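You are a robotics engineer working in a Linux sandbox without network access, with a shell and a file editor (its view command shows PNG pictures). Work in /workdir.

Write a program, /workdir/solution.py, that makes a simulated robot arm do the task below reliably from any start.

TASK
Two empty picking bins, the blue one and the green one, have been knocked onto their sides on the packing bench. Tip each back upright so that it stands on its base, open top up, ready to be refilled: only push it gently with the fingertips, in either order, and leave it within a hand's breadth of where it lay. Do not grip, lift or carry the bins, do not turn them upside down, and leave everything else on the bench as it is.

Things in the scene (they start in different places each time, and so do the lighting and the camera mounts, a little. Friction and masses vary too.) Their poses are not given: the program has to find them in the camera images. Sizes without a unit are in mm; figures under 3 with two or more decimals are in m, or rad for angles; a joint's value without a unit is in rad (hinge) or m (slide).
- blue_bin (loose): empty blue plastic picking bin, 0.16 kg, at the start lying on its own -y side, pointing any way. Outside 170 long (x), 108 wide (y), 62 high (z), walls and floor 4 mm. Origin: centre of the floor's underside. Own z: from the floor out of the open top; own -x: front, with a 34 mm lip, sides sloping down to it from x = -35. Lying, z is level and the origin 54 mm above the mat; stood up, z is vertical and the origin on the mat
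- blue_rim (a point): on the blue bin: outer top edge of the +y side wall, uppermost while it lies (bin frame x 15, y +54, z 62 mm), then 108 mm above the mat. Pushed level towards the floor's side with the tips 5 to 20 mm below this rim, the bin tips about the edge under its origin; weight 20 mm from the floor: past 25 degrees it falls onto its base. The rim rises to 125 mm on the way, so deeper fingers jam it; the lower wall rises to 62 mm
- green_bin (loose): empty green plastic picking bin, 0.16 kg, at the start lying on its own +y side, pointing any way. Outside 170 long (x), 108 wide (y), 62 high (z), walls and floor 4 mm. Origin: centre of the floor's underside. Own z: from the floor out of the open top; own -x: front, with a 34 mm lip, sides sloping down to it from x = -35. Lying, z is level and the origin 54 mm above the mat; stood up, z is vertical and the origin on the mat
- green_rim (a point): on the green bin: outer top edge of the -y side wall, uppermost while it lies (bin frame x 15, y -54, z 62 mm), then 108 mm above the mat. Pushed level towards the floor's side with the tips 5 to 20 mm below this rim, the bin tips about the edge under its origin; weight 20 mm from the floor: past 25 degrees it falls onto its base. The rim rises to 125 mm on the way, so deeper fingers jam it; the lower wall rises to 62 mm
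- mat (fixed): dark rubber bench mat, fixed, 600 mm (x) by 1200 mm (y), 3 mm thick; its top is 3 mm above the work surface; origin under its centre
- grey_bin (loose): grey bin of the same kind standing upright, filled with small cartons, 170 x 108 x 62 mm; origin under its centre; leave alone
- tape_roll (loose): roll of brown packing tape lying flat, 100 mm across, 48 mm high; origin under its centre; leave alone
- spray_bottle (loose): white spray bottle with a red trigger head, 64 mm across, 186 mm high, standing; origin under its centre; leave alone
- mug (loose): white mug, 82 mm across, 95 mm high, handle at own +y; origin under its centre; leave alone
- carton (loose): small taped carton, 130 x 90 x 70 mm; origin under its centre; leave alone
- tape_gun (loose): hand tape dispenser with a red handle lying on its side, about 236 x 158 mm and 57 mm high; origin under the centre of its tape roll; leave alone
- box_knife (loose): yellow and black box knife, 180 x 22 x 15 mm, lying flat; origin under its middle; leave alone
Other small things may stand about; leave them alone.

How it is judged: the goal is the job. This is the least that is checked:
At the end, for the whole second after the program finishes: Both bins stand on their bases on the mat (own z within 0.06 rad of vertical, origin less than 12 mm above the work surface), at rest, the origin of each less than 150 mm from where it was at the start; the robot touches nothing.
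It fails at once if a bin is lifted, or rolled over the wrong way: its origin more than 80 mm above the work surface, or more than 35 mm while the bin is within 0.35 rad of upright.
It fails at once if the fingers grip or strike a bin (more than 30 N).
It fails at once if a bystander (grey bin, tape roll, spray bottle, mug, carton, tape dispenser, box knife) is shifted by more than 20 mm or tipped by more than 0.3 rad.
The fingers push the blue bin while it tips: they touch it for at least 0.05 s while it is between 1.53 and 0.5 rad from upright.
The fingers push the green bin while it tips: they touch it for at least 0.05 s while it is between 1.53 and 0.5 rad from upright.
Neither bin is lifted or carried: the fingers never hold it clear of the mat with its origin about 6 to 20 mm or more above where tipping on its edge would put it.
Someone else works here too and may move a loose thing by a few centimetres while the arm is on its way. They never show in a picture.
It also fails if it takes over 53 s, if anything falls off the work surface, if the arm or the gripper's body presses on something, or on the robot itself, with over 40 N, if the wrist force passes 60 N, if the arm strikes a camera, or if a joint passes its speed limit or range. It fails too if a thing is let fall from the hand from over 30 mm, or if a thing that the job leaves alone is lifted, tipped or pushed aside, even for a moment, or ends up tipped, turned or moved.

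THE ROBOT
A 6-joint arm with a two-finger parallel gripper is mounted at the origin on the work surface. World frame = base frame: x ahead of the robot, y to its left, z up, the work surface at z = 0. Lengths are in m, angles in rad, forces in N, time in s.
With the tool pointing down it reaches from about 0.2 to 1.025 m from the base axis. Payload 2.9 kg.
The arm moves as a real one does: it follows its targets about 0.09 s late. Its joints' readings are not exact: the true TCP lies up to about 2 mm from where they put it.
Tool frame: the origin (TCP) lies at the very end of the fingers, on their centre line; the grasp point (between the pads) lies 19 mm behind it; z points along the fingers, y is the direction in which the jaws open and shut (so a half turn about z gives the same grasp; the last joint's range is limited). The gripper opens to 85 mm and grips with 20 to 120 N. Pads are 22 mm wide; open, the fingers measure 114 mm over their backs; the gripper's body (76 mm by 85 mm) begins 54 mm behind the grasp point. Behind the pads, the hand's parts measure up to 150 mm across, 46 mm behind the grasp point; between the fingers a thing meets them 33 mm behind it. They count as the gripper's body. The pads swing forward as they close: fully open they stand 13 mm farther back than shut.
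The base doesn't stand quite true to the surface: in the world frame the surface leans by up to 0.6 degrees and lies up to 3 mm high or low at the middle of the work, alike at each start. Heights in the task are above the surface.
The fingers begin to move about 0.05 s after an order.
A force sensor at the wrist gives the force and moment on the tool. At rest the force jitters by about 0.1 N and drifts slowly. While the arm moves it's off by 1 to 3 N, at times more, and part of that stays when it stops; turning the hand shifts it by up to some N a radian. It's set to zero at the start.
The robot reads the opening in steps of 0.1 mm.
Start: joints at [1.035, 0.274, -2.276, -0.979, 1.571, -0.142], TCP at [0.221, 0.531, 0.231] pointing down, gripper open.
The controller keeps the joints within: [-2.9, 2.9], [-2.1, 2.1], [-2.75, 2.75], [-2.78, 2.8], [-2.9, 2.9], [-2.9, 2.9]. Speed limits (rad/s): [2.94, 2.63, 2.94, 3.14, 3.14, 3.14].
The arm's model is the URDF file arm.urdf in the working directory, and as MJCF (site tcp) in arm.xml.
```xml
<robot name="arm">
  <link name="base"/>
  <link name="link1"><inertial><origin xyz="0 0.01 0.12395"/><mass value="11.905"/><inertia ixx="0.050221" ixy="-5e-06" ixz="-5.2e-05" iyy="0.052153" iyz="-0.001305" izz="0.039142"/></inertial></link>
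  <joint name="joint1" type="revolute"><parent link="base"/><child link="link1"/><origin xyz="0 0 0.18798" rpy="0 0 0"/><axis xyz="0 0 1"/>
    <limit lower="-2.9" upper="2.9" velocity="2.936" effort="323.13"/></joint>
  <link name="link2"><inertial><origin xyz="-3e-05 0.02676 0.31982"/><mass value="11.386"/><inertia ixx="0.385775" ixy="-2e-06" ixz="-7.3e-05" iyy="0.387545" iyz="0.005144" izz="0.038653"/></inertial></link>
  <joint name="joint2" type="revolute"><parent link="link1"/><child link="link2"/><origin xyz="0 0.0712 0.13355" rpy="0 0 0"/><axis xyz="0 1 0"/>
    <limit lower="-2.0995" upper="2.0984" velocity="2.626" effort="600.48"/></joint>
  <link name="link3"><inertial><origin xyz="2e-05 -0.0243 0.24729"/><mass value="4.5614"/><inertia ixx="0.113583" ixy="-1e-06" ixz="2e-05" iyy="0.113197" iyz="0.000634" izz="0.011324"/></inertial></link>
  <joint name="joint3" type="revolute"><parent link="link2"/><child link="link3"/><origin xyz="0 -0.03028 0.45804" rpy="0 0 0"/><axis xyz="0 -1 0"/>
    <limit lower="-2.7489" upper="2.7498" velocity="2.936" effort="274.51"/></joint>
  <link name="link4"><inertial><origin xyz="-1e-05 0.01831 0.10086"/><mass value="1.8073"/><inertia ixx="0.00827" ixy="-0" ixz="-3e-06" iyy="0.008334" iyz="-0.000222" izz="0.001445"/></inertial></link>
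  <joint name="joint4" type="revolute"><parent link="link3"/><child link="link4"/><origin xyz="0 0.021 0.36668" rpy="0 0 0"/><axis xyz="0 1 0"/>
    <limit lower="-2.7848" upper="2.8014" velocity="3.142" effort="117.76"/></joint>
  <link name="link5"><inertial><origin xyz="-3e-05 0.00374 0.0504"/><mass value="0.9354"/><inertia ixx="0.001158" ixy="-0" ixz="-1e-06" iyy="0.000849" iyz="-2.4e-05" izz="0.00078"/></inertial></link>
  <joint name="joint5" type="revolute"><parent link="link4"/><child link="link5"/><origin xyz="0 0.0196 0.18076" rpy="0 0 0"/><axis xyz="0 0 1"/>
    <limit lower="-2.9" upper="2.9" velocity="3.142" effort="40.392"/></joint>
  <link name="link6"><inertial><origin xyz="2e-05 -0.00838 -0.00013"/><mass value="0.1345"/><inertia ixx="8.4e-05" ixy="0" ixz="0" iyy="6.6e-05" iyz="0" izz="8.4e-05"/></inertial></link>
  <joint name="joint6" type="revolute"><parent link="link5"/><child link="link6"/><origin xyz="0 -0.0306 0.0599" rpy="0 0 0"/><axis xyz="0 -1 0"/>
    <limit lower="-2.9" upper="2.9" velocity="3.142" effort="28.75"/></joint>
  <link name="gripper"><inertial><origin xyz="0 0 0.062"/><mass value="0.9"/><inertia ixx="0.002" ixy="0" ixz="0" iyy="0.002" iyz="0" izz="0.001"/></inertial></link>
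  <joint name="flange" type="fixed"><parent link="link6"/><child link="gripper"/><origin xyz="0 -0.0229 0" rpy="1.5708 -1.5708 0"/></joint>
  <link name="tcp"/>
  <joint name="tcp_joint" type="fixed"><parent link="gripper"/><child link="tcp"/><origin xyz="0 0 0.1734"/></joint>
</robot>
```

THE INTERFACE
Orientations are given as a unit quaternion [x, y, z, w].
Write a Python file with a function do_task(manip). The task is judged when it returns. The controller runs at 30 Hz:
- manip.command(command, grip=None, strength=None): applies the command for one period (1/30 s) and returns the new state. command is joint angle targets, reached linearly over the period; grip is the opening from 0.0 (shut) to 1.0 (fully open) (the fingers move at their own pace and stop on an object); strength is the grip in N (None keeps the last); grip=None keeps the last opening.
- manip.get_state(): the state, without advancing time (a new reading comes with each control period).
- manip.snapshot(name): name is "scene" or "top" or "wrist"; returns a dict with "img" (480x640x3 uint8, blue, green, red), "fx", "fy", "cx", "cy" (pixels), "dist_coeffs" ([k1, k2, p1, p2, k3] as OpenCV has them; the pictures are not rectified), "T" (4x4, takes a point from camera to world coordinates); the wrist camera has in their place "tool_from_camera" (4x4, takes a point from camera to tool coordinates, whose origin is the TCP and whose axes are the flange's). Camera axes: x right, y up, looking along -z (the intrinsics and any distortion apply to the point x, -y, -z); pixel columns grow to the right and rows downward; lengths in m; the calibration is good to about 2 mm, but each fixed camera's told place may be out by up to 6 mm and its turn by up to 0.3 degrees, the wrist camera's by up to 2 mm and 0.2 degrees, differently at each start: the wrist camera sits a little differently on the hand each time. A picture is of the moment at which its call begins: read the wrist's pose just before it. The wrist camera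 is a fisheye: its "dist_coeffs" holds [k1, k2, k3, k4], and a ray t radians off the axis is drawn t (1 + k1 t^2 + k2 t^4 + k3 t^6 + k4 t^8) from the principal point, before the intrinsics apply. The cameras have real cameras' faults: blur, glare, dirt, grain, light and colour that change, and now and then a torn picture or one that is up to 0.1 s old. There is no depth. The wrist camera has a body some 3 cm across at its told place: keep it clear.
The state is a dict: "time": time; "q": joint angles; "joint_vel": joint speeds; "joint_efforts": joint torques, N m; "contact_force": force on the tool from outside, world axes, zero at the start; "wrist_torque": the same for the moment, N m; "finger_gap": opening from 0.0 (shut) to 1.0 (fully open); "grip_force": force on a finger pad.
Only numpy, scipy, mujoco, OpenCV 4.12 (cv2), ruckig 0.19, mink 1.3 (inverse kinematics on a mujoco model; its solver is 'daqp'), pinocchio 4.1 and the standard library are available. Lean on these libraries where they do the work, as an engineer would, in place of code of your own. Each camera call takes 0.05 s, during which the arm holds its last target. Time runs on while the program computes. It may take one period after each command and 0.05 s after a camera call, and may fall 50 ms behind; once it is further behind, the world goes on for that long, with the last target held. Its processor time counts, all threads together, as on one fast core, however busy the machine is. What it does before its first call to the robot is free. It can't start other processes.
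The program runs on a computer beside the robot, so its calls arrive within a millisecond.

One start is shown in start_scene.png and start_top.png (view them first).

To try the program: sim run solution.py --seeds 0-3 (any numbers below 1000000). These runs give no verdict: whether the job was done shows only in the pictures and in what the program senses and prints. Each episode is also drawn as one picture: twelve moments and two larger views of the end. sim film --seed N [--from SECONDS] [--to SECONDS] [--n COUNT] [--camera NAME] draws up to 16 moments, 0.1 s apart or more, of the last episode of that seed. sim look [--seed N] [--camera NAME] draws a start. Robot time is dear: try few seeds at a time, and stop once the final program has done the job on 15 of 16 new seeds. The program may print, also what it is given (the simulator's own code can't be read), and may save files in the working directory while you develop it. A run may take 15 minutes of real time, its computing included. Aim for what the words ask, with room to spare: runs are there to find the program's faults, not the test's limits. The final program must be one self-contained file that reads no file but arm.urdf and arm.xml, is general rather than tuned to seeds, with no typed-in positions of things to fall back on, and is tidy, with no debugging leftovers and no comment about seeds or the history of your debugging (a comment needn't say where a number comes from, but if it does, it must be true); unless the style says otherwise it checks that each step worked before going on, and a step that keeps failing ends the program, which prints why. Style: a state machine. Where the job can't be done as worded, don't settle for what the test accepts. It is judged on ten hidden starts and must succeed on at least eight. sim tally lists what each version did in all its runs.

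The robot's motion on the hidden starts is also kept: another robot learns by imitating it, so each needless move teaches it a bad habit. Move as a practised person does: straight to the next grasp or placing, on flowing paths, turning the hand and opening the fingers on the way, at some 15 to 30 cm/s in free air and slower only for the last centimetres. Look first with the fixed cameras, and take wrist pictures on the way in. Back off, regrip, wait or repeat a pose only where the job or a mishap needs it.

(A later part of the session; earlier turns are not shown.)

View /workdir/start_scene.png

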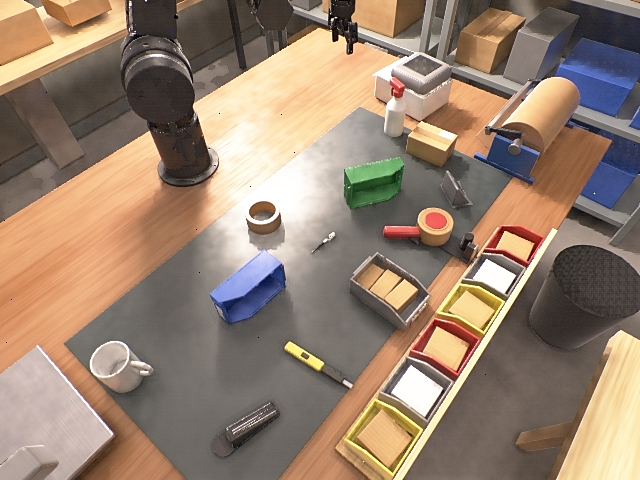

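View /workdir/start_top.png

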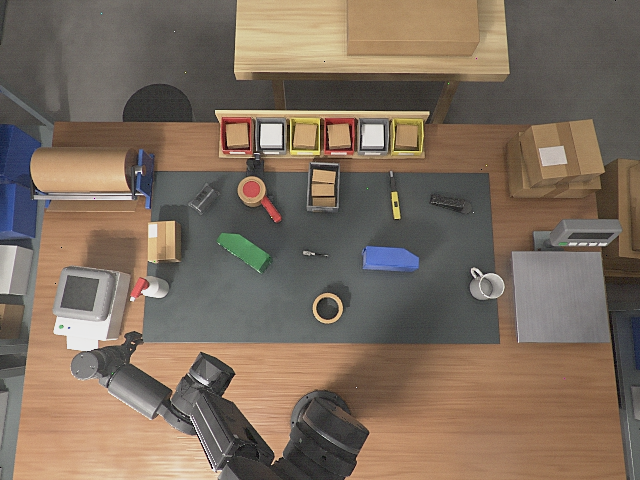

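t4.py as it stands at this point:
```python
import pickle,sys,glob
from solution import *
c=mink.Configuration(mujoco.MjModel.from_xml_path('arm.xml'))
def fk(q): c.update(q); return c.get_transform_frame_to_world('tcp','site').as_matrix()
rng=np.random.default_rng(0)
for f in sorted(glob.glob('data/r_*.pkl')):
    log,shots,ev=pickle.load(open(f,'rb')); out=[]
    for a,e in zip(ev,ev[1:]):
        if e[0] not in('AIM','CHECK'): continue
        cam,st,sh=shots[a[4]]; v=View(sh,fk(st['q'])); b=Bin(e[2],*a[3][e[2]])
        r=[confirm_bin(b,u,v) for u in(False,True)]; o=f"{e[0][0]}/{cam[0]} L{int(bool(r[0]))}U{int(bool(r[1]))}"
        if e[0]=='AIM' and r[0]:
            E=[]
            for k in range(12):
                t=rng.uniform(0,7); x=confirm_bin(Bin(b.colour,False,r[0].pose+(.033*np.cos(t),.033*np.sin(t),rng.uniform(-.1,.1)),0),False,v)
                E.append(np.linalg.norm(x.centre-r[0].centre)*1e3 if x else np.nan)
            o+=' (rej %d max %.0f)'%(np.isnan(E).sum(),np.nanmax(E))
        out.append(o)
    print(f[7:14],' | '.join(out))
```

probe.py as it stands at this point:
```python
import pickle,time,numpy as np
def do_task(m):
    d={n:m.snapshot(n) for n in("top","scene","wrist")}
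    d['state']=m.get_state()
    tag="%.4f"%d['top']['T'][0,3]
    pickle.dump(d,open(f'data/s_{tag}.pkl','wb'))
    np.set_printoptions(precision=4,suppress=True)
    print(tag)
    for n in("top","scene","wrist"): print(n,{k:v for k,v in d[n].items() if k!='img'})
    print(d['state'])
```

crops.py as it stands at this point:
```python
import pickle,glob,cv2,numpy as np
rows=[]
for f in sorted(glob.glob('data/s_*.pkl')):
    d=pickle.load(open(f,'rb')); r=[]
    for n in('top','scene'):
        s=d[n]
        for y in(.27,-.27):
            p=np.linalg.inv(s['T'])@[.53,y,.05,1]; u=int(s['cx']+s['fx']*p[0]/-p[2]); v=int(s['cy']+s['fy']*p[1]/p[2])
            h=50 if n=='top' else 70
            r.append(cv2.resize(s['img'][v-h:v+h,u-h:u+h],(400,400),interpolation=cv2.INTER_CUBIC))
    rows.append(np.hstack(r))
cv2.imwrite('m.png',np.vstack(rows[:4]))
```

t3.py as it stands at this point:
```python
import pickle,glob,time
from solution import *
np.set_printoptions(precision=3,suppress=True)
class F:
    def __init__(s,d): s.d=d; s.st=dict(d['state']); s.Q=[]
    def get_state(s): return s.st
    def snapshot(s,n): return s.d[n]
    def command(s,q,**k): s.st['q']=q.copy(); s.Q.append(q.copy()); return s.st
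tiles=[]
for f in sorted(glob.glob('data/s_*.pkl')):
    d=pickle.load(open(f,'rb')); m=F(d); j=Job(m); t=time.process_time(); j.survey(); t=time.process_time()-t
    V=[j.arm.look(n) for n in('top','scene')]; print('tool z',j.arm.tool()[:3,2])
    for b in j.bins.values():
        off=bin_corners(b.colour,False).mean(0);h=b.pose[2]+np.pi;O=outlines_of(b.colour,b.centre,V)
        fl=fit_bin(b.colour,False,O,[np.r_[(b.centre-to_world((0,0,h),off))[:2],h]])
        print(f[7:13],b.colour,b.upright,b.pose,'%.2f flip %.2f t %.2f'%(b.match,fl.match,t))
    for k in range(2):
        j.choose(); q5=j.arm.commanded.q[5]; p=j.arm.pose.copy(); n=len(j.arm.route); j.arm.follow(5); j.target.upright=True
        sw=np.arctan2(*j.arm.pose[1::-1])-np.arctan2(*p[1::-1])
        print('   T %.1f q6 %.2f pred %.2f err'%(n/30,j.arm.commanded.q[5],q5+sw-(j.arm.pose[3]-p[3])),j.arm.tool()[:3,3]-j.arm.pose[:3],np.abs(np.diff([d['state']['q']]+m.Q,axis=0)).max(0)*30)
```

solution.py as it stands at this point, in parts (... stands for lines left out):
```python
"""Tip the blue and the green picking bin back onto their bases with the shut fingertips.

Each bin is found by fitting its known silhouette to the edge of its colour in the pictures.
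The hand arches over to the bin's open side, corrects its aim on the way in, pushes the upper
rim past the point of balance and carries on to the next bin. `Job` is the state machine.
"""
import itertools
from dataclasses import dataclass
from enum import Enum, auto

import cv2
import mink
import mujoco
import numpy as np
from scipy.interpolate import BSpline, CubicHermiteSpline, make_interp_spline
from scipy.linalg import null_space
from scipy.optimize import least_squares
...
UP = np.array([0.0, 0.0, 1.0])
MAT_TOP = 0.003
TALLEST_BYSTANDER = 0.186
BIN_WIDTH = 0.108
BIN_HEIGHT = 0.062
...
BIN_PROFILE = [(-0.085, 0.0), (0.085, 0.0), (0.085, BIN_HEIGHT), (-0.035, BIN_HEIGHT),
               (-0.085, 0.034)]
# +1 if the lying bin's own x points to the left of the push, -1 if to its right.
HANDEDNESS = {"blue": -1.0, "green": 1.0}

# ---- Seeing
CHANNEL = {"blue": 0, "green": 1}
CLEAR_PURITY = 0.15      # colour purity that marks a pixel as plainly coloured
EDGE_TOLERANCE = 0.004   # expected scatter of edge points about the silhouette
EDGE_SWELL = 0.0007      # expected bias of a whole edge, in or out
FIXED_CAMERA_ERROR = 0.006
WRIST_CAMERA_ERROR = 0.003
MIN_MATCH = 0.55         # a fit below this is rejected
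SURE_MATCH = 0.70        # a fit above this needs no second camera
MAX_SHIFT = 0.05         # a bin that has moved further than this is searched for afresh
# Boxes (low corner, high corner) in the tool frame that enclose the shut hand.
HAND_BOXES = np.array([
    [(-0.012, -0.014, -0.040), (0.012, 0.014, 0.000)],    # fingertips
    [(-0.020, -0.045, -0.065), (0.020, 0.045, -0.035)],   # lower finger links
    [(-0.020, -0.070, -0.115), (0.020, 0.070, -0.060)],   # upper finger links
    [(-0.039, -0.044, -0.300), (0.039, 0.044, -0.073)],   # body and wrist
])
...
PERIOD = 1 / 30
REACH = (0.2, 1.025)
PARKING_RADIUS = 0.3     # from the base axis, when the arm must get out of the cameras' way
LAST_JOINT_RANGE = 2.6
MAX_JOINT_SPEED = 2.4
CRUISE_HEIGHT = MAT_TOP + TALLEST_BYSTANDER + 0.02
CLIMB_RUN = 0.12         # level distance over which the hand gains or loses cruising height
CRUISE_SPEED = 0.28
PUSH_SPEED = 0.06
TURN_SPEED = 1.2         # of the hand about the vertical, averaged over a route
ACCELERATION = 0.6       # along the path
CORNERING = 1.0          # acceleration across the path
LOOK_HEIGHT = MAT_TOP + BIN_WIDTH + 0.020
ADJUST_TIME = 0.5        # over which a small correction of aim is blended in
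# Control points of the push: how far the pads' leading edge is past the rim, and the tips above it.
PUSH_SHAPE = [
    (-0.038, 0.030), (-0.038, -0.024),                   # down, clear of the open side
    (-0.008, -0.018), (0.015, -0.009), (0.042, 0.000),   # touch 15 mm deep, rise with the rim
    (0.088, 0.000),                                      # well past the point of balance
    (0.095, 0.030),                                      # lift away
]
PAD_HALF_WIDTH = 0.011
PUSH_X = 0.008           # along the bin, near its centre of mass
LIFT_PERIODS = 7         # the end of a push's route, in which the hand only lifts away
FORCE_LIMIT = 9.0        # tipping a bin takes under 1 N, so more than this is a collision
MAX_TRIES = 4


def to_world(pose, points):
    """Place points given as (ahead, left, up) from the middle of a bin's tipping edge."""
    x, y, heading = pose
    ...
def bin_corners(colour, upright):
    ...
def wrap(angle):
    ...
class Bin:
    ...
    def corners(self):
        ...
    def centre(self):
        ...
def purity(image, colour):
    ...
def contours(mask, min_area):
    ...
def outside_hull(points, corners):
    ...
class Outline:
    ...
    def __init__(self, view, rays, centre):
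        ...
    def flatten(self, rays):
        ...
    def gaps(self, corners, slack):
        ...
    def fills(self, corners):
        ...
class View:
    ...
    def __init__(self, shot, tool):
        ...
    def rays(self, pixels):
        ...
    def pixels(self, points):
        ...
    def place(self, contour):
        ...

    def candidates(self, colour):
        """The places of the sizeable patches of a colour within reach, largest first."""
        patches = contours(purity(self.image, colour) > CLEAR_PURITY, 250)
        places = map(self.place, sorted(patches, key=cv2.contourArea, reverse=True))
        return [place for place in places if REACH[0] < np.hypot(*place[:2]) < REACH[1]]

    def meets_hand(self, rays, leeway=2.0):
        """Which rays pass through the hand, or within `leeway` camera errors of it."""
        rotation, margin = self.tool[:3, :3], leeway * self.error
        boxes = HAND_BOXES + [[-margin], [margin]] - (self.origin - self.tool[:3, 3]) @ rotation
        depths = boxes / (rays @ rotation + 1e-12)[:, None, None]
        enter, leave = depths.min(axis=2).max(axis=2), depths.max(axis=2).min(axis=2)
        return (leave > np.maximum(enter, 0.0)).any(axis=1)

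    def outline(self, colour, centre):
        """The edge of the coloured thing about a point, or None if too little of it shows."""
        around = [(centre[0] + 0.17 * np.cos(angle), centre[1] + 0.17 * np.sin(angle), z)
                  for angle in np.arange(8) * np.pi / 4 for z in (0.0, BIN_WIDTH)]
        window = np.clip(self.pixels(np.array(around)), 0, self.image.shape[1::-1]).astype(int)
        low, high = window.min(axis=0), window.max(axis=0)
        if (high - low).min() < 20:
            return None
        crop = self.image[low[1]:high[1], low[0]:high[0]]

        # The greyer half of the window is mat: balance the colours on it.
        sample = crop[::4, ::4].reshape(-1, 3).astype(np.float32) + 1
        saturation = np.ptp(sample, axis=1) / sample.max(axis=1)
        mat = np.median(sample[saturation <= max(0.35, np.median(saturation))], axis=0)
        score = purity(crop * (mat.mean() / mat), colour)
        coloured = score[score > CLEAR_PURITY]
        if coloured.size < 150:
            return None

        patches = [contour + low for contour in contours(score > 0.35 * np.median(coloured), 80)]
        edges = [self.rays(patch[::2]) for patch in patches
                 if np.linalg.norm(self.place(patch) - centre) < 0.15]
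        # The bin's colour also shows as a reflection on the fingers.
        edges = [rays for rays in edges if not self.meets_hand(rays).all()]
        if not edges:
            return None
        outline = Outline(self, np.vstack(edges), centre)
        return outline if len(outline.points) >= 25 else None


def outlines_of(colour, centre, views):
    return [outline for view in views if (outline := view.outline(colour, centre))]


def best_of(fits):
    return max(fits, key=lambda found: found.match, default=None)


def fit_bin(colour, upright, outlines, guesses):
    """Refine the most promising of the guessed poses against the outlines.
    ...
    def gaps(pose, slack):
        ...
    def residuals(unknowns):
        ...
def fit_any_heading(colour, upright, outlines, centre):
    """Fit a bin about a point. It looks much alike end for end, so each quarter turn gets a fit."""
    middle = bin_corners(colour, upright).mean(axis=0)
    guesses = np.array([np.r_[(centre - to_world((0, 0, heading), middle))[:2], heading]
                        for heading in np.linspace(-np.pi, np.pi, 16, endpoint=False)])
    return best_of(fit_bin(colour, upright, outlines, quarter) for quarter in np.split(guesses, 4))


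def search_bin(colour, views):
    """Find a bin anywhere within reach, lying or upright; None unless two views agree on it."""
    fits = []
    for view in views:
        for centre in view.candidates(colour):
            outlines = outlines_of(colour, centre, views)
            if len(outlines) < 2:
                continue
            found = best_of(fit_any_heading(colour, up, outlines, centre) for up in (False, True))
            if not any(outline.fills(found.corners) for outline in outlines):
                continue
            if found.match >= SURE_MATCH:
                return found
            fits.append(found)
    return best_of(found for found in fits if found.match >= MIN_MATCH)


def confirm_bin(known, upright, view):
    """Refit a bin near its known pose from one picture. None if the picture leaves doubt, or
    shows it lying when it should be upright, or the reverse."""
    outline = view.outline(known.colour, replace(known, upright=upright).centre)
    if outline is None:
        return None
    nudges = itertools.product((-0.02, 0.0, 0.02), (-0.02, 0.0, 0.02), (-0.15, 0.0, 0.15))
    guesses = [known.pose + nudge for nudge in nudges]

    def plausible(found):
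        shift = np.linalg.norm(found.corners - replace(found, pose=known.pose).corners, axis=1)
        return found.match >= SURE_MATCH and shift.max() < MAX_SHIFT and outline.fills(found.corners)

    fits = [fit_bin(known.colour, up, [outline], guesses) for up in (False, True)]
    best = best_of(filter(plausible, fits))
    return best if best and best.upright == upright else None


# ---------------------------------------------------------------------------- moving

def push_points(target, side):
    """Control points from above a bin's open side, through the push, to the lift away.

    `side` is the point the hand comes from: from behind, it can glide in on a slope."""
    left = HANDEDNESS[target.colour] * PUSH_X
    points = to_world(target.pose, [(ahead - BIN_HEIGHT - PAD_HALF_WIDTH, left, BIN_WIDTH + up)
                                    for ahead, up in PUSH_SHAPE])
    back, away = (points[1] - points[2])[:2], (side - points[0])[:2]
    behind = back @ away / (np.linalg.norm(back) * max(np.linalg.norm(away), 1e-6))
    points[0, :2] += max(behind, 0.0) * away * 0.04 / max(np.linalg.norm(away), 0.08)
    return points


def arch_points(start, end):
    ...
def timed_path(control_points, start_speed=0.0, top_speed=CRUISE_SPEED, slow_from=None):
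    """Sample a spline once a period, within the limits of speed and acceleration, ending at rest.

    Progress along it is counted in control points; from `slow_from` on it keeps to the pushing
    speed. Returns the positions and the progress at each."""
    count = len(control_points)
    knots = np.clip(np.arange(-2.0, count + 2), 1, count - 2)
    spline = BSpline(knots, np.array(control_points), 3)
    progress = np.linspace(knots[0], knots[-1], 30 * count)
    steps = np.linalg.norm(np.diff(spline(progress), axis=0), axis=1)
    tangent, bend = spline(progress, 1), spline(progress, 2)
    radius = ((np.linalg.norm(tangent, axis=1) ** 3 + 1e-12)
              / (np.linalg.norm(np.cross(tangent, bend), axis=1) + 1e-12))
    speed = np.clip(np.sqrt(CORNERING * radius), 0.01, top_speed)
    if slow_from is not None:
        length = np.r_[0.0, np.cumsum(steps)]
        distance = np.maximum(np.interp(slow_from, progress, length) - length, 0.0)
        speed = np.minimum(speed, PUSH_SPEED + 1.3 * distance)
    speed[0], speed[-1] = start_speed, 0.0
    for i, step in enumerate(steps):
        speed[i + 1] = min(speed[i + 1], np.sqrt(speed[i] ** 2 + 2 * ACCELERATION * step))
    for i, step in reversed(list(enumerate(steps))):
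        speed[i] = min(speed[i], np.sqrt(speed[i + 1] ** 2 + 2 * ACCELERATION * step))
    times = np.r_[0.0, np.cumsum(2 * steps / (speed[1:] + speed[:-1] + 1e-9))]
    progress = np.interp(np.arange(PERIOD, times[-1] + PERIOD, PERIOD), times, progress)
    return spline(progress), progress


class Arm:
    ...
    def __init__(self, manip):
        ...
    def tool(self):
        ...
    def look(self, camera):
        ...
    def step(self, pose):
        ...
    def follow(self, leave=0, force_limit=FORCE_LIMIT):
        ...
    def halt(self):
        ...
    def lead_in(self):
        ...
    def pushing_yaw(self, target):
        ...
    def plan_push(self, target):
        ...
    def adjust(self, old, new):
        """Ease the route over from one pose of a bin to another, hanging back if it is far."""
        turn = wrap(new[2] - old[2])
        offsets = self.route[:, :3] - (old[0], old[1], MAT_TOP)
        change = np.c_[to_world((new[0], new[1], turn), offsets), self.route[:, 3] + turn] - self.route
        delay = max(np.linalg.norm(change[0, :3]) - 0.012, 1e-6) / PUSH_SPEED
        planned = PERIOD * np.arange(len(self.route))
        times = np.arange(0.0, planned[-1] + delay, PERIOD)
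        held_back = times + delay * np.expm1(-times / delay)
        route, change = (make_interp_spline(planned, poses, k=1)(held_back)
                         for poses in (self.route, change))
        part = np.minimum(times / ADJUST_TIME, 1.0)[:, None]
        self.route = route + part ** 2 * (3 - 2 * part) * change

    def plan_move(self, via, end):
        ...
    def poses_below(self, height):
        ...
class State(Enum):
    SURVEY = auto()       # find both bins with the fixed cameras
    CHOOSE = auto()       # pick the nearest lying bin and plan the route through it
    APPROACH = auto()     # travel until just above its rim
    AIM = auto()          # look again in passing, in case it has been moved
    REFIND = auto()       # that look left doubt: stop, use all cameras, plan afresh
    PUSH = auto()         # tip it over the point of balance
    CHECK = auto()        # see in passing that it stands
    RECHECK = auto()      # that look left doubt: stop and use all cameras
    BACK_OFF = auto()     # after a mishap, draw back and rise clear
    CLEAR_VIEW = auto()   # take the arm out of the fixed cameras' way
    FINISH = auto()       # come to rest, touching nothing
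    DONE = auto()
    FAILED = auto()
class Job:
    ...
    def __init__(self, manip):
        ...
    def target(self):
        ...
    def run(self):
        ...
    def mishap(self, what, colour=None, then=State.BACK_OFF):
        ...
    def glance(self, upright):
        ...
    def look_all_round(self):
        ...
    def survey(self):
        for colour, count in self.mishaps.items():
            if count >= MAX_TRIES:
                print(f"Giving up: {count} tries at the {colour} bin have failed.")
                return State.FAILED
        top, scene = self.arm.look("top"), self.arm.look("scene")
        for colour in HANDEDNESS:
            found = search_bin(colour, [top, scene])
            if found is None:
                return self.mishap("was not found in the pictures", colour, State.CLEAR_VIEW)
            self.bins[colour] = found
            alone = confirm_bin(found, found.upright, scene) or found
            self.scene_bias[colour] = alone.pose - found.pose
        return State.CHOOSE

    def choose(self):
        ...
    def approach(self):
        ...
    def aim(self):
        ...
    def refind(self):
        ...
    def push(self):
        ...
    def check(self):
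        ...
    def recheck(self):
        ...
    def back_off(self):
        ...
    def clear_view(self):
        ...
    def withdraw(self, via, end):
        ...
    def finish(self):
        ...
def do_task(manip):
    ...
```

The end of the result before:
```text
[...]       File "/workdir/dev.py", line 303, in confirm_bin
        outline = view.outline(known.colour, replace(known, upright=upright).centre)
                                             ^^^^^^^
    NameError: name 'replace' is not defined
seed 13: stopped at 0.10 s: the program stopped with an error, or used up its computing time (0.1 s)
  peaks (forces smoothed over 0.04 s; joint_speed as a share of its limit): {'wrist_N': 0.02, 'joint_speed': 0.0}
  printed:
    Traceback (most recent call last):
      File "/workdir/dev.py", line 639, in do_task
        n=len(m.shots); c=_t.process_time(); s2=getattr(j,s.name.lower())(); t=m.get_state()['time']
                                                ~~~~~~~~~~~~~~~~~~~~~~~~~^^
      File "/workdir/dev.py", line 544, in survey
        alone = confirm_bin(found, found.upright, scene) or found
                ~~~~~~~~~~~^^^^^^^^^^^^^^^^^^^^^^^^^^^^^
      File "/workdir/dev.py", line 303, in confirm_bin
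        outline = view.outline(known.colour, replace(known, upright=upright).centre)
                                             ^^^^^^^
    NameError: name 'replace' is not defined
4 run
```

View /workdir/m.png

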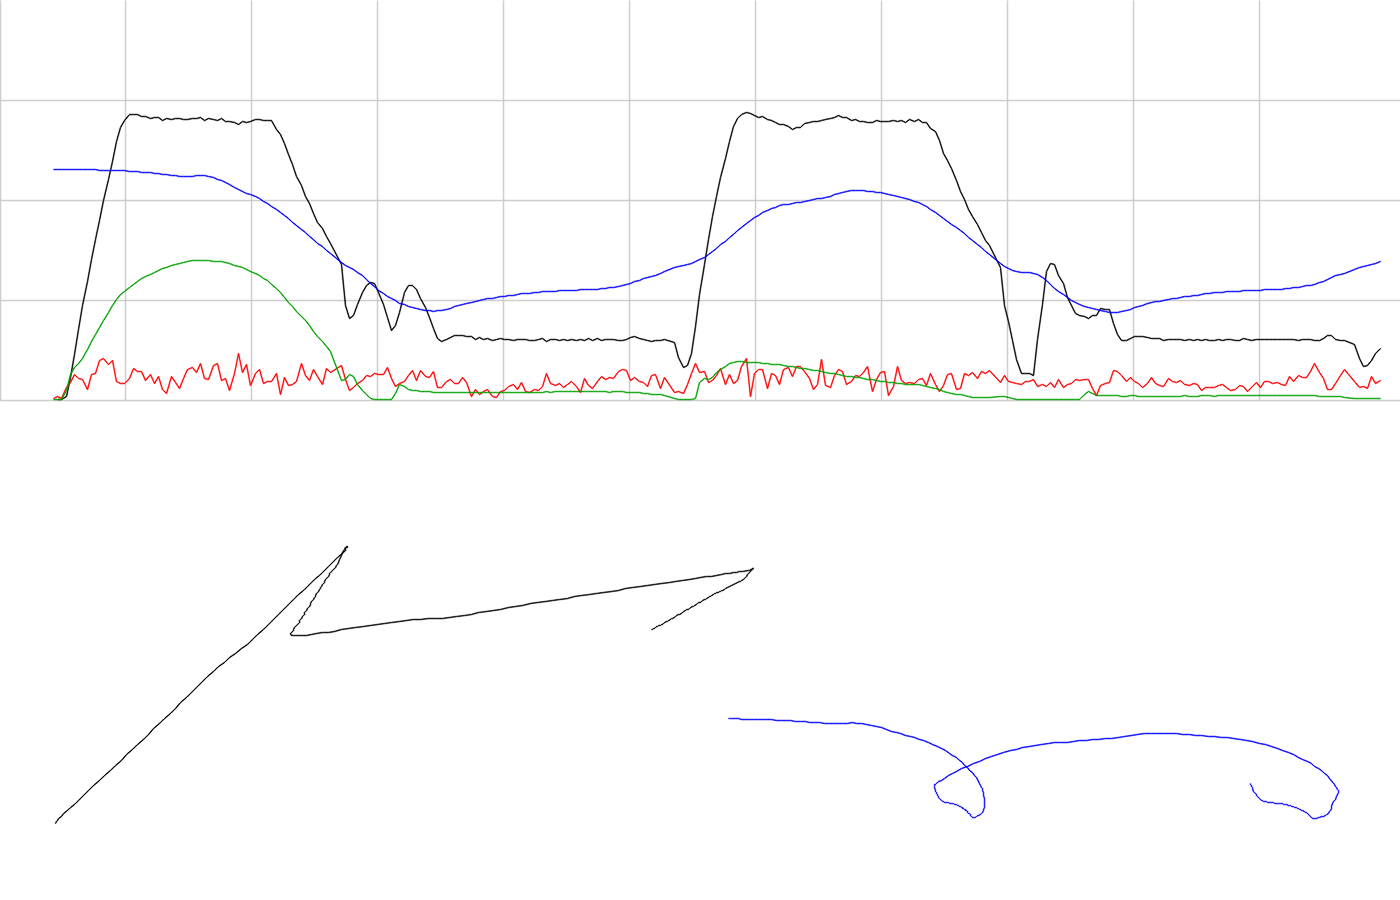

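```bash
cd /workdir; python - <<'E'
s=open('solution.py').read()
def R(a,b):
    global s
    assert s.count(a)==1,a
    s=s.replace(a,b)
R("import dataclass\n","import dataclass, replace\n")
R("def push_points(target, side)","def push_points(target, start)")
R("`side` is the point the hand comes from: from behind, it can glide in on a slope.","A hand whose `start` is on the open side need not cross the bin, so it glides in on a slope.")
R("(side - points[0])","(start - points[0])")
R("tipping a bin takes under 1 N","tipping a bin takes about 1 N")
R("over which a small correction","over which a correction")
R("PUSH_SPEED + 1.3 * distance","PUSH_SPEED + SLOWING_RATE * distance")
R("TURN_SPEED = ","SLOWING_RATE = 1.3       # extra speed allowed per metre still to go to the rim\nTURN_SPEED = ")
R('''        change = np.c_[to_world((new[0], new[1], turn), offsets), self.route[:, 3] + turn] - self.route
''','''        moved = np.c_[to_world((new[0], new[1], turn), offsets), self.route[:, 3] + turn]
        change = moved - self.route
''')
R("# The greyer half of the window is mat","# The greyer part of the window is mostly mat")
open('solution.py','w').write(s)
E
cat > t6.py <<'E'
import pickle,glob
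from solution import *
tool=np.diag([1.,-1,-1,1]); tool[:3,3]=(.22,.53,.23); rng=np.random.default_rng(0); res=[]
for f in sorted(glob.glob('data/s_*.pkl')):
    d=pickle.load(open(f,'rb')); N=('top','scene'); V=[View(d[n],tool) for n in N]
    for c in HANDEDNESS:
        b=search_bin(c,V)
        for k in range(8):
            i=k%2; s=dict(d[N[i]]); im=s['img'].copy(); r=int(V[i].pixels(b.centre[None])[0,1]+rng.uniform(-20,20)); im[r:]=np.roll(im[r:],rng.choice([-1,1])*rng.integers(3,20),1); s['img']=im
            W=list(V); W[i]=View(s,tool); x=search_bin(c,W)
            res.append((np.nan,)*3 if x is None else (np.linalg.norm(x.centre-b.centre)*1e3,abs(wrap(x.pose[2]-b.pose[2]))+9*x.upright,x.match))
r=np.array(res); print(len(r),'none',np.isnan(r[:,0]).sum(),'wrong',r[r[:,1]>.4].round(2),'pos',np.nanpercentile(r[:,0],[50,90,100]),'match',np.nanpercentile(r[:,2],[10,50,90]))
E
export OPENBLAS_NUM_THREADS=1; python t4.py; python t6.py
```

```text
0.28343 A/w L1U0 (rej 0 max 1) | C/s L0U1 | A/w L1U0 (rej 0 max 1) | C/s L0U1
0.28660 A/w L1U0 (rej 0 max 1) | C/s L0U1 | A/w L1U0 (rej 0 max 2) | C/s L0U1
0.28765 A/s L1U0 (rej 0 max 1) | C/s L0U1 | A/s L1U0 (rej 0 max 2) | C/s L0U1
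0.29657 A/w L1U0 (rej 0 max 1) | C/w L0U1 | A/w L1U0 (rej 0 max 1) | C/w L0U1
0.29696 A/w L1U0 (rej 0 max 1) | C/w L1U0 | A/s L1U0 (rej 0 max 1) | C/s L0U1
0.29802 A/s L1U0 (rej 0 max 4) | C/s L0U1 | A/w L1U0 (rej 0 max 1) | C/w L0U1
0.30415 A/w L1U0 (rej 0 max 0) | C/s L0U1 | A/w L0U0 | C/s L0U1
0.31105 A/w L1U0 (rej 0 max 1) | C/w L0U1 | A/w L1U0 (rej 0 max 3) | C/w L0U1
0.31856 A/s L1U0 (rej 0 max 2) | C/s L1U0 | A/s L1U0 (rej 0 max 1) | C/s L0U1 | A/s L1U0 (rej 0 max 1) | C/s L0U1
0.32373 A/w L1U0 (rej 0 max 2) | C/s L0U1 | A/w L1U0 (rej 0 max 1) | C/s L0U1
128 none 0 wrong [] pos [ 2.07292253 24.95714034 32.26175953] match [0.65847047 0.75020835 0.83818353]
```

```bash
cd /workdir; python - <<'E'
s=open('solution.py').read()
a='''            self.scene_bias[colour] = alone.pose - found.pose
'''
assert a in s
s=s.replace(a,'''            bias = alone.pose - found.pose
            # More than calibration can explain comes from a faulty picture and will not recur.
            self.scene_bias[colour] = bias if np.hypot(*bias[:2]) < 2 * FIXED_CAMERA_ERROR else 0.0
''')
open('solution.py','w').write(s)
E
OPENBLAS_NUM_THREADS=1 python t3.py >/dev/null && cat solution.py hook.py fault.py > devf.py && sim run devf.py --seeds 9-9 && cat solution.py hook.py > dev.py && sim run dev.py --seeds 10-13
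```

```text
seed 9: ran (19.02 s, 0.58 s of it while the program computed)
  peaks (forces smoothed over 0.04 s; joint_speed as a share of its limit): {'wrist_N': 1.73, 'joint_speed': 0.56}; upsets: ['blue_bin was moved 22 mm at 13.7 s']
  printed:
    0.26 SURVEY 2 cpu 0.263 blue 0 [ 0.529 -0.217  3.311] 0.88 green 0 [0.543 0.238 1.048] 0.90
    2.41 AIM 1 cpu 0.024 green 0 [0.541 0.235 1.061] 0.95
             ['wrist'] ahead -4 left 0 turn 0.01
    5.08 CHECK 2 cpu 0.050 green 0 [0.541 0.235 1.061] 0.95
             ['wrist', 'scene'] ahead 0 left 0 turn 0.00
    The green bin was not seen upright after the push.
    5.58 RECHECK 3 cpu 0.207 green 0 [0.541 0.235 1.061] 0.95
             ['scene', 'top', 'wrist'] ahead 0 left 0 turn 0.00
    The green bin was not found (injected).
    8.07 SURVEY 2 cpu 0.247 blue 0 [ 0.529 -0.218  3.32 ] 0.87 green 0 [0.542 0.238 1.049] 0.86
    9.28 AIM 1 cpu 0.026 green 0 [0.54  0.234 1.053] 0.97
             ['wrist'] ahead -5 left -0 turn 0.00
    11.97 CHECK 1 cpu 0.030 green 1 [0.544 0.246 1.055] 0.87
             ['wrist'] ahead 12 left 3 turn 0.00
    14.05 AIM 1 cpu 0.021 blue 0 [ 0.529 -0.218  3.32 ] 0.87
             ['scene'] ahead -0 left 0 turn 0.00
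    14.20 REFIND 3 cpu 0.123 blue 0 [ 0.51  -0.229  3.314] 0.82
             ['scene', 'top', 'wrist'] ahead 20 left 7 turn -0.01
    17.08 CHECK 1 cpu 0.024 blue 0 [ 0.51  -0.229  3.314] 0.82
             ['scene'] ahead -0 left 0 turn 0.00
    17.62 RECHECK 3 cpu 0.247 blue 1 [ 0.499 -0.233 -2.953] 0.89
             ['scene', 'top', 'wrist'] ahead 11 left 2 turn 0.02
    Both bins stand upright.
    0.29696 maxF 2.7
seed 9 drawn, picture: /workdir/pics/film_28_9.png
1 run
seed 10: ran (11.47 s, 0.23 s of it while the program computed)
  peaks (forces smoothed over 0.04 s; joint_speed as a share of its limit): {'wrist_N': 1.05, 'joint_speed': 0.41}
  printed:
    0.33 SURVEY 2 cpu 0.319 blue 0 [ 0.549  0.23  -0.635] 0.89 green 0 [ 0.511 -0.276  0.579] 0.91
    1.95 AIM 1 cpu 0.032 blue 0 [ 0.546  0.233 -0.635] 0.94
             ['wrist'] ahead -5 left 0 turn -0.00
    4.73 CHECK 1 cpu 0.032 blue 1 [ 0.546  0.221 -0.625] 0.87
             ['wrist'] ahead 8 left -10 turn 0.01
    7.18 AIM 1 cpu 0.031 green 0 [ 0.508 -0.28   0.578] 0.94
             ['wrist'] ahead -5 left -3 turn -0.00
    9.83 CHECK 1 cpu 0.032 green 1 [ 0.513 -0.273  0.564] 0.85
             ['wrist'] ahead 7 left 4 turn -0.01
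    Both bins stand upright.
    0.32339 maxF 2.1
seed 11: ran (11.23 s, 0.23 s of it while the program computed)
  peaks (forces smoothed over 0.04 s; joint_speed as a share of its limit): {'wrist_N': 0.94, 'joint_speed': 0.33}
  printed:
    0.33 SURVEY 2 cpu 0.320 blue 0 [ 0.474  0.25  -1.376] 0.74 green 0 [ 0.476 -0.223  2.391] 0.89
    1.75 AIM 1 cpu 0.031 blue 0 [ 0.475  0.25  -1.377] 0.82
             ['scene'] ahead 0 left 1 turn -0.00
    4.47 CHECK 1 cpu 0.027 blue 1 [ 0.475  0.237 -1.319] 0.76
             ['scene'] ahead 12 left -3 turn 0.06
    6.95 AIM 1 cpu 0.022 green 0 [ 0.478 -0.224  2.389] 0.89
             ['scene'] ahead -2 left -0 turn -0.00
    9.60 CHECK 1 cpu 0.021 green 1 [ 0.468 -0.218  2.369] 0.83
             ['scene'] ahead 12 left 3 turn -0.02
    Both bins stand upright.
    0.29355 maxF 2.5
seed 12: stopped at 0.84 s: the program stopped with an error, or used up its computing time (0.84 s, 0.34 s of it while the program computed)
  peaks (forces smoothed over 0.04 s; joint_speed as a share of its limit): {'wrist_N': 0.02, 'joint_speed': 0.0}
  printed:
    Traceback (most recent call last):
      File "/workdir/dev.py", line 650, in do_task
        tag='%.5f'%m.shots[0][2]['T'][0,3]; print(tag,'maxF %.1f'%max(np.linalg.norm(r['contact_force']) for _,r in m.log))
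                                                                  ~~~^^^^^^^^^^^^^^^^^^^^^^^^^^^^^^^^^^^^^^^^^^^^^^^^^^^^^
    ValueError: max() iterable argument is empty
    The green bin was not found in the pictures.
    0.20 SURVEY 2 cpu 0.165 blue 0 [ 0.502 -0.272 -0.443] 0.92
    The green bin was not found in the pictures.
    0.38 SURVEY 2 cpu 0.149 blue 0 [ 0.501 -0.272 -0.445] 0.92
    The green bin was not found in the pictures.
    0.56 SURVEY 2 cpu 0.143 blue 0 [ 0.502 -0.272 -0.441] 0.91
    The green bin was not found in the pictures.
    0.74 SURVEY 2 cpu 0.161 blue 0 [ 0.501 -0.272 -0.445] 0.91
    Giving up: 4 tries at the green bin have failed.
seed 13: ran (12.25 s, 0.18 s of it while the program computed)
  peaks (forces smoothed over 0.04 s; joint_speed as a share of its limit): {'wrist_N': 1.38, 'joint_speed': 0.26}; upsets: ['blue_bin was moved 32 mm at 6.5 s']
  printed:
    0.28 SURVEY 2 cpu 0.254 blue 0 [ 0.48  -0.221  0.061] 0.83 green 0 [0.543 0.281 1.596] 0.86
    2.47 AIM 1 cpu 0.034 green 0 [0.542 0.278 1.594] 0.90
             ['wrist'] ahead -3 left 1 turn -0.00
    5.12 CHECK 1 cpu 0.032 green 1 [0.54  0.282 1.59 ] 0.81
             ['wrist'] ahead 4 left 2 turn -0.00
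    7.57 AIM 1 cpu 0.022 blue 0 [ 0.458 -0.248  0.074] 0.93
             ['wrist'] ahead -23 left -26 turn 0.01
    10.62 CHECK 1 cpu 0.033 blue 1 [ 0.464 -0.259  0.087] 0.86
             ['wrist'] ahead 5 left -11 turn 0.01
    Both bins stand upright.
    0.32088 maxF 2.5
seed 10 drawn, picture: /workdir/pics/film_32_10.png
seed 11 drawn, picture: /workdir/pics/film_32_11.png
seed 13 drawn, picture: /workdir/pics/film_32_13.png
4 run
```

```bash
cd /workdir; sed -i 's/max(np.linalg.norm(r\[.contact_force.\]) for _,r in m.log)/max([0]+[np.linalg.norm(r["contact_force"]) for _,r in m.log])/' hook.py; sim run probe.py --seeds 12-12 | sed -n 4p; cat > t7.py <<'E'
import pickle,glob,os
from solution import *
tool=np.diag([1.,-1,-1,1]); tool[:3,3]=(.22,.53,.23)
f=max(glob.glob('data/s_*'),key=os.path.getmtime); d=pickle.load(open(f,'rb'));N=('top','scene'); V=[View(d[n],tool) for n in N]
for v in V:
    for ce in v.candidates('green'):
        O=outlines_of('green',ce,V); print(ce,len(O))
        if O:
            for u in(0,1): b=fit_any_heading('green',u,O,ce); print(b,[o.fills(b.corners) for o in O])
cv2.imwrite('m.png',np.vstack([np.hstack([d[n]['img'] for n in N]),np.hstack([cv2.cvtColor(np.clip(purity(v.image,'green')*600+60,0,255).astype(np.uint8),8) for v in V])]))
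E
python t7.py
```

View /workdir/m.png

```text
    0.3062
[0.51163361 0.26947104 0.054     ] 1
Bin(colour='green', upright=0, pose=array([0.4915408 , 0.29225474, 2.29404871]), match=np.float64(0.8954455369961202)) [np.True_]
Bin(colour='green', upright=1, pose=array([ 0.49416909,  0.32060945, -1.15449872]), match=np.float64(0.3750136531846169)) [np.True_]
```

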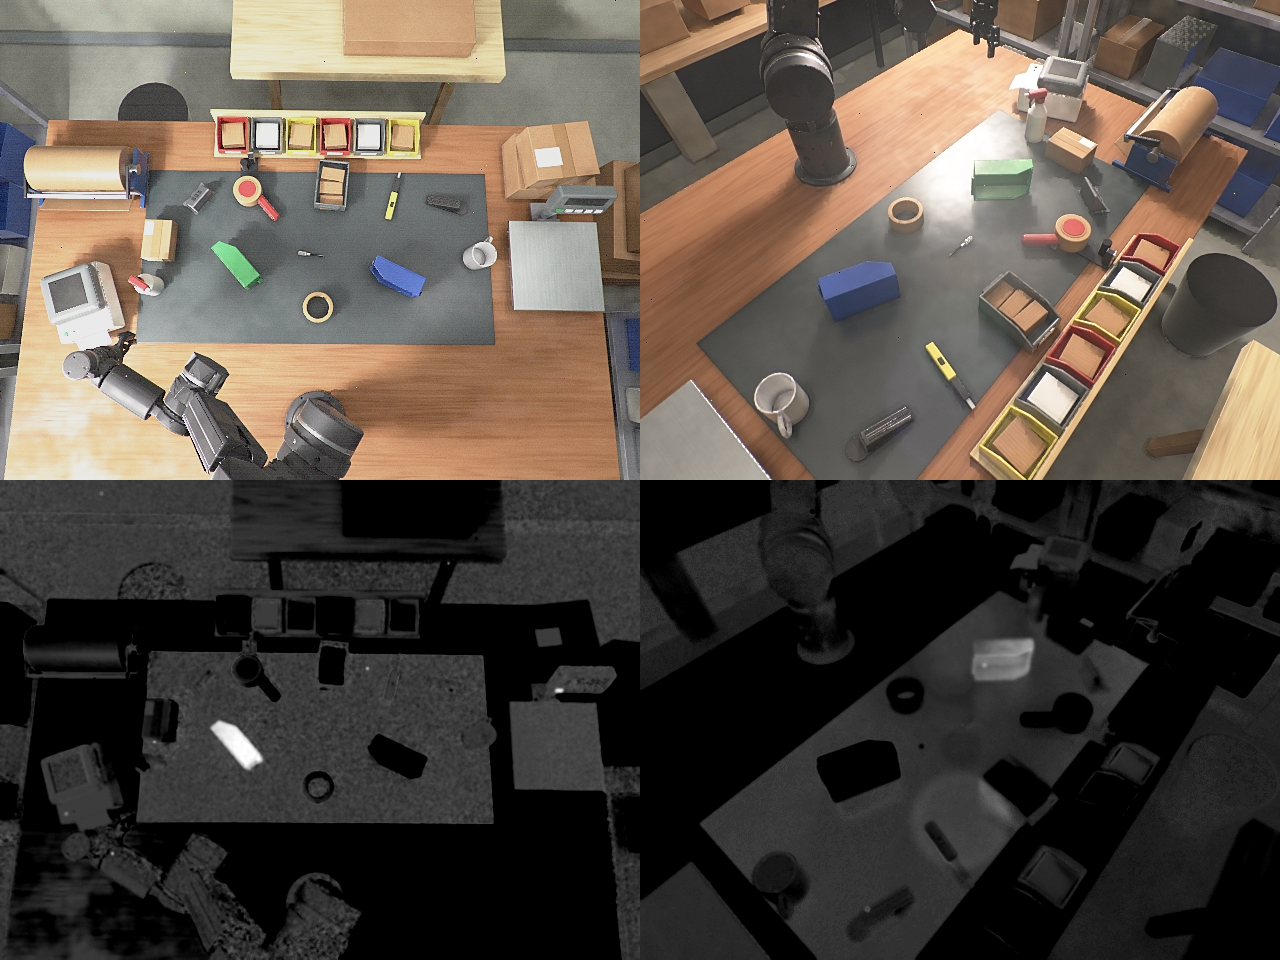

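```bash
cd /workdir; python - <<'E'
s=open('solution.py').read()
def R(a,b):
    global s
    assert s.count(a)==1,a
    s=s.replace(a,b)
def B(a,b,new):
    global s
    i=s.index(a); j=s.index(b,i); s=s[:i]+new+s[j:]
B("        coloured = score[","        edges = [self.rays",'''        peak = np.percentile(score[::2, ::2], 99)
        if peak < FAINT_PURITY:
            return None

        threshold = max(0.35 * np.median(score[score > 0.45 * peak]), 0.6 * FAINT_PURITY)
        patches = [contour + low for contour in contours(score > threshold, 80)]
''')
R("EDGE_TOLERANCE = ","FAINT_PURITY = 0.07      # the least that still counts, as under glare\nEDGE_TOLERANCE = ")
B('        """The places of the sizeable',"    def meets_hand",'''        """Yield the places of sizeable patches of a colour within reach, likeliest first."""
        score = purity(self.image, colour)
        for threshold in (CLEAR_PURITY, FAINT_PURITY):
            patches = sorted(contours(score > threshold, 250), key=cv2.contourArea, reverse=True)
            for place in map(self.place, patches):
                if REACH[0] < np.hypot(*place[:2]) < REACH[1]:
                    yield place

''')
B("def search_bin","def confirm_bin",'''def search_bin(colour, views):
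    """Find a bin anywhere within reach, lying or upright; None if nothing fits well enough."""
    fits = []
    for centre in itertools.chain.from_iterable(view.candidates(colour) for view in views):
        outlines = [outline for view in views if (outline := view.outline(colour, centre))]
        if not outlines or any(np.linalg.norm(found.centre - centre) < 0.05 for found in fits):
            continue
        found = best_of(fit_any_heading(colour, up, outlines, centre) for up in (False, True))
        needed = MIN_MATCH if len(outlines) > 1 else LONE_MATCH
        if found.match >= needed and any(outline.fills(found.corners) for outline in outlines):
            fits.append(found)
            if found.match >= SURE_MATCH and len(outlines) > 1:
                break
    return best_of(fits)


''')
B("def outlines_of","def best_of","")
B("SURE_MATCH = ","MAX_SHIFT","""SURE_MATCH = 0.70        # a fit above this ends a search, or confirms a known bin
LONE_MATCH = 0.80        # needed in a search if only one camera shows the bin
""")
open('solution.py','w').write(s)
E
sed -i 's/O=outlines_of(b.colour,b.centre,V)/O=[o for v in V if (o:=v.outline(b.colour,b.centre))]/' t3.py
cat > t8.py <<'E'
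import pickle,glob
from solution import *
tool=np.diag([1.,-1,-1,1]); tool[:3,3]=(.22,.53,.23); rng=np.random.default_rng(0); res={}
D=[pickle.load(open(f,'rb')) for f in glob.glob('data/s_*.pkl')]+[{n:s for n,_,s in pickle.load(open(f'data/r_{t}.pkl','rb'))[1][:2]} for t in('0.31856','0.29696','0.32339','0.29355','0.32088')]
Y,X=np.mgrid[:480,:640]
for d in D:
    N=('top','scene'); V=[View(d[n],tool) for n in N]
    for c in HANDEDNESS:
        b=search_bin(c,V); print('%.2f'%b.match,end=' ')
        for a in(.35,.55,.8):
          for i in range(2):
            s=dict(d[N[i]]); u,w=V[i].pixels(b.centre[None])[0]+rng.uniform(-40,40,2); g=a*np.exp(-((X-u)**2+(Y-w)**2)/2/90**2)[...,None]
            s['img']=np.clip(s['img']*(1-g)+g*(225,240,255)+g*rng.normal(0,6,(480,640,3)),0,255).astype(np.uint8)
            W=list(V); W[i]=View(s,tool); x=search_bin(c,W)
            res.setdefault((a,i),[]).append((np.nan,)*3 if x is None else (np.linalg.norm(x.centre-b.centre)*1e3,abs(wrap(x.pose[2]-b.pose[2]))+9*x.upright,x.match))
print()
for k,r in res.items():
    r=np.array(r); print(k,len(r),'none',np.isnan(r[:,0]).sum(),'wrong',r[r[:,1]>.4].round(2).tolist(),'pos',np.nanpercentile(r[:,0],[50,100]).round(),'match',np.nanpercentile(r[:,2],[0,50]).round(2))
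E
export OPENBLAS_NUM_THREADS=1; python t4.py & python t8.py > t8.out & python t6.py >t6.out; wait; cat t8.out t6.out
```

```text
0.28343 A/w L1U0 (rej 0 max 1) | C/s L0U1 | A/w L1U0 (rej 0 max 1) | C/s L0U1
0.28660 A/w L1U0 (rej 0 max 1) | C/s L0U1 | A/w L1U0 (rej 0 max 1) | C/s L0U1
0.28765 A/s L1U0 (rej 0 max 2) | C/s L0U1 | A/s L1U0 (rej 0 max 2) | C/s L0U1
0.29355 A/s L1U0 (rej 0 max 1) | C/s L0U1 | A/s L1U0 (rej 0 max 2) | C/s L0U1
0.29657 A/w L1U0 (rej 0 max 1) | C/w L0U1 | A/w L1U0 (rej 0 max 1) | C/w L0U1
0.29696 A/w L1U0 (rej 0 max 1) | C/w L1U0 | A/w L1U0 (rej 0 max 1) | C/w L0U1 | A/s L1U0 (rej 0 max 1) | C/s L0U1
0.29802 A/s L1U0 (rej 0 max 5) | C/s L0U1 | A/w L1U0 (rej 0 max 1) | C/w L0U1
0.30415 A/w L1U0 (rej 0 max 1) | C/s L0U1 | A/w L1U0 (rej 5 max 4) | C/s L0U1
0.31105 A/w L1U0 (rej 0 max 1) | C/w L0U1 | A/w L1U0 (rej 0 max 3) | C/w L0U1
0.31856 A/s L1U0 (rej 0 max 2) | C/s L1U0 | A/s L1U0 (rej 0 max 2) | C/s L0U1 | A/s L1U0 (rej 0 max 1) | C/s L0U1
0.32088 A/w L1U0 (rej 0 max 1) | C/w L0U1 | A/w L1U0 (rej 0 max 2) | C/w L0U1
0.32339 A/w L1U0 (rej 0 max 3) | C/w L0U1 | A/w L1U0 (rej 0 max 1) | C/w L0U1
0.32373 A/w L1U0 (rej 0 max 1) | C/s L0U1 | A/w L1U0 (rej 1 max 1) | C/s L0U1
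0.93 0.90 0.88 0.83 0.87 0.88 0.87 0.87 0.88 0.87 0.86 0.90 0.88 0.90 0.92 0.82 0.86 0.87 0.79 0.88 0.88 0.90 0.89 0.91 0.74 0.89 0.83 0.86 
(0.35, 0) 28 none 0 wrong [] pos [1. 2.] match [0.74 0.89]
(0.35, 1) 28 none 0 wrong [] pos [1. 3.] match [0.73 0.88]
(0.55, 0) 28 none 0 wrong [] pos [1. 2.] match [0.75 0.88]
(0.55, 1) 28 none 0 wrong [] pos [3. 6.] match [0.73 0.86]
(0.8, 0) 28 none 0 wrong [] pos [3. 7.] match [0.67 0.83]
(0.8, 1) 28 none 0 wrong [] pos [3. 6.] match [0.6  0.75]
144 none 0 wrong [[37.69  9.06  0.66]] pos [ 2.22247122 24.39374162 37.69375581] match [0.66561533 0.75117602 0.83849996]
```

```bash
cd /workdir; python - <<'E'
s=open('solution.py').read()
a='''colour, State.CLEAR_VIEW)
'''
assert s.count(a)==1
s=s.replace(a,a+'''            first_look = self.colour is None and not self.mishaps[colour]
            if first_look and (found.upright or found.match < SURE_MATCH):
                return self.mishap("was not clearly seen lying", colour, State.SURVEY)
''')
open('solution.py','w').write(s)
E
OPENBLAS_NUM_THREADS=1 python t3.py >/dev/null && cat solution.py hook.py > dev.py && sim run dev.py --seeds 12-12
```

```text
seed 12: ran (12.01 s, 0.21 s of it while the program computed)
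  peaks (forces smoothed over 0.04 s; joint_speed as a share of its limit): {'wrist_N': 1.21, 'joint_speed': 0.39}
  printed:
    0.31 SURVEY 2 cpu 0.282 blue 0 [ 0.502 -0.272 -0.443] 0.92 green 0 [0.493 0.29  2.299] 0.82
    2.49 AIM 1 cpu 0.028 green 0 [0.49  0.286 2.29 ] 0.95
             ['wrist'] ahead -1 left 5 turn -0.01
    5.11 CHECK 1 cpu 0.032 green 1 [0.483 0.286 2.279] 0.87
             ['wrist'] ahead 5 left 5 turn -0.01
    7.69 AIM 1 cpu 0.031 blue 0 [ 0.495 -0.272 -0.444] 0.95
             ['wrist'] ahead -6 left -3 turn -0.00
    10.38 CHECK 1 cpu 0.032 blue 1 [ 0.496 -0.285 -0.426] 0.82
             ['wrist'] ahead 6 left -11 turn 0.02
    Both bins stand upright.
    0.30620 maxF 2.6
seed 12 drawn, picture: /workdir/pics/film_34_12.png
1 run
```

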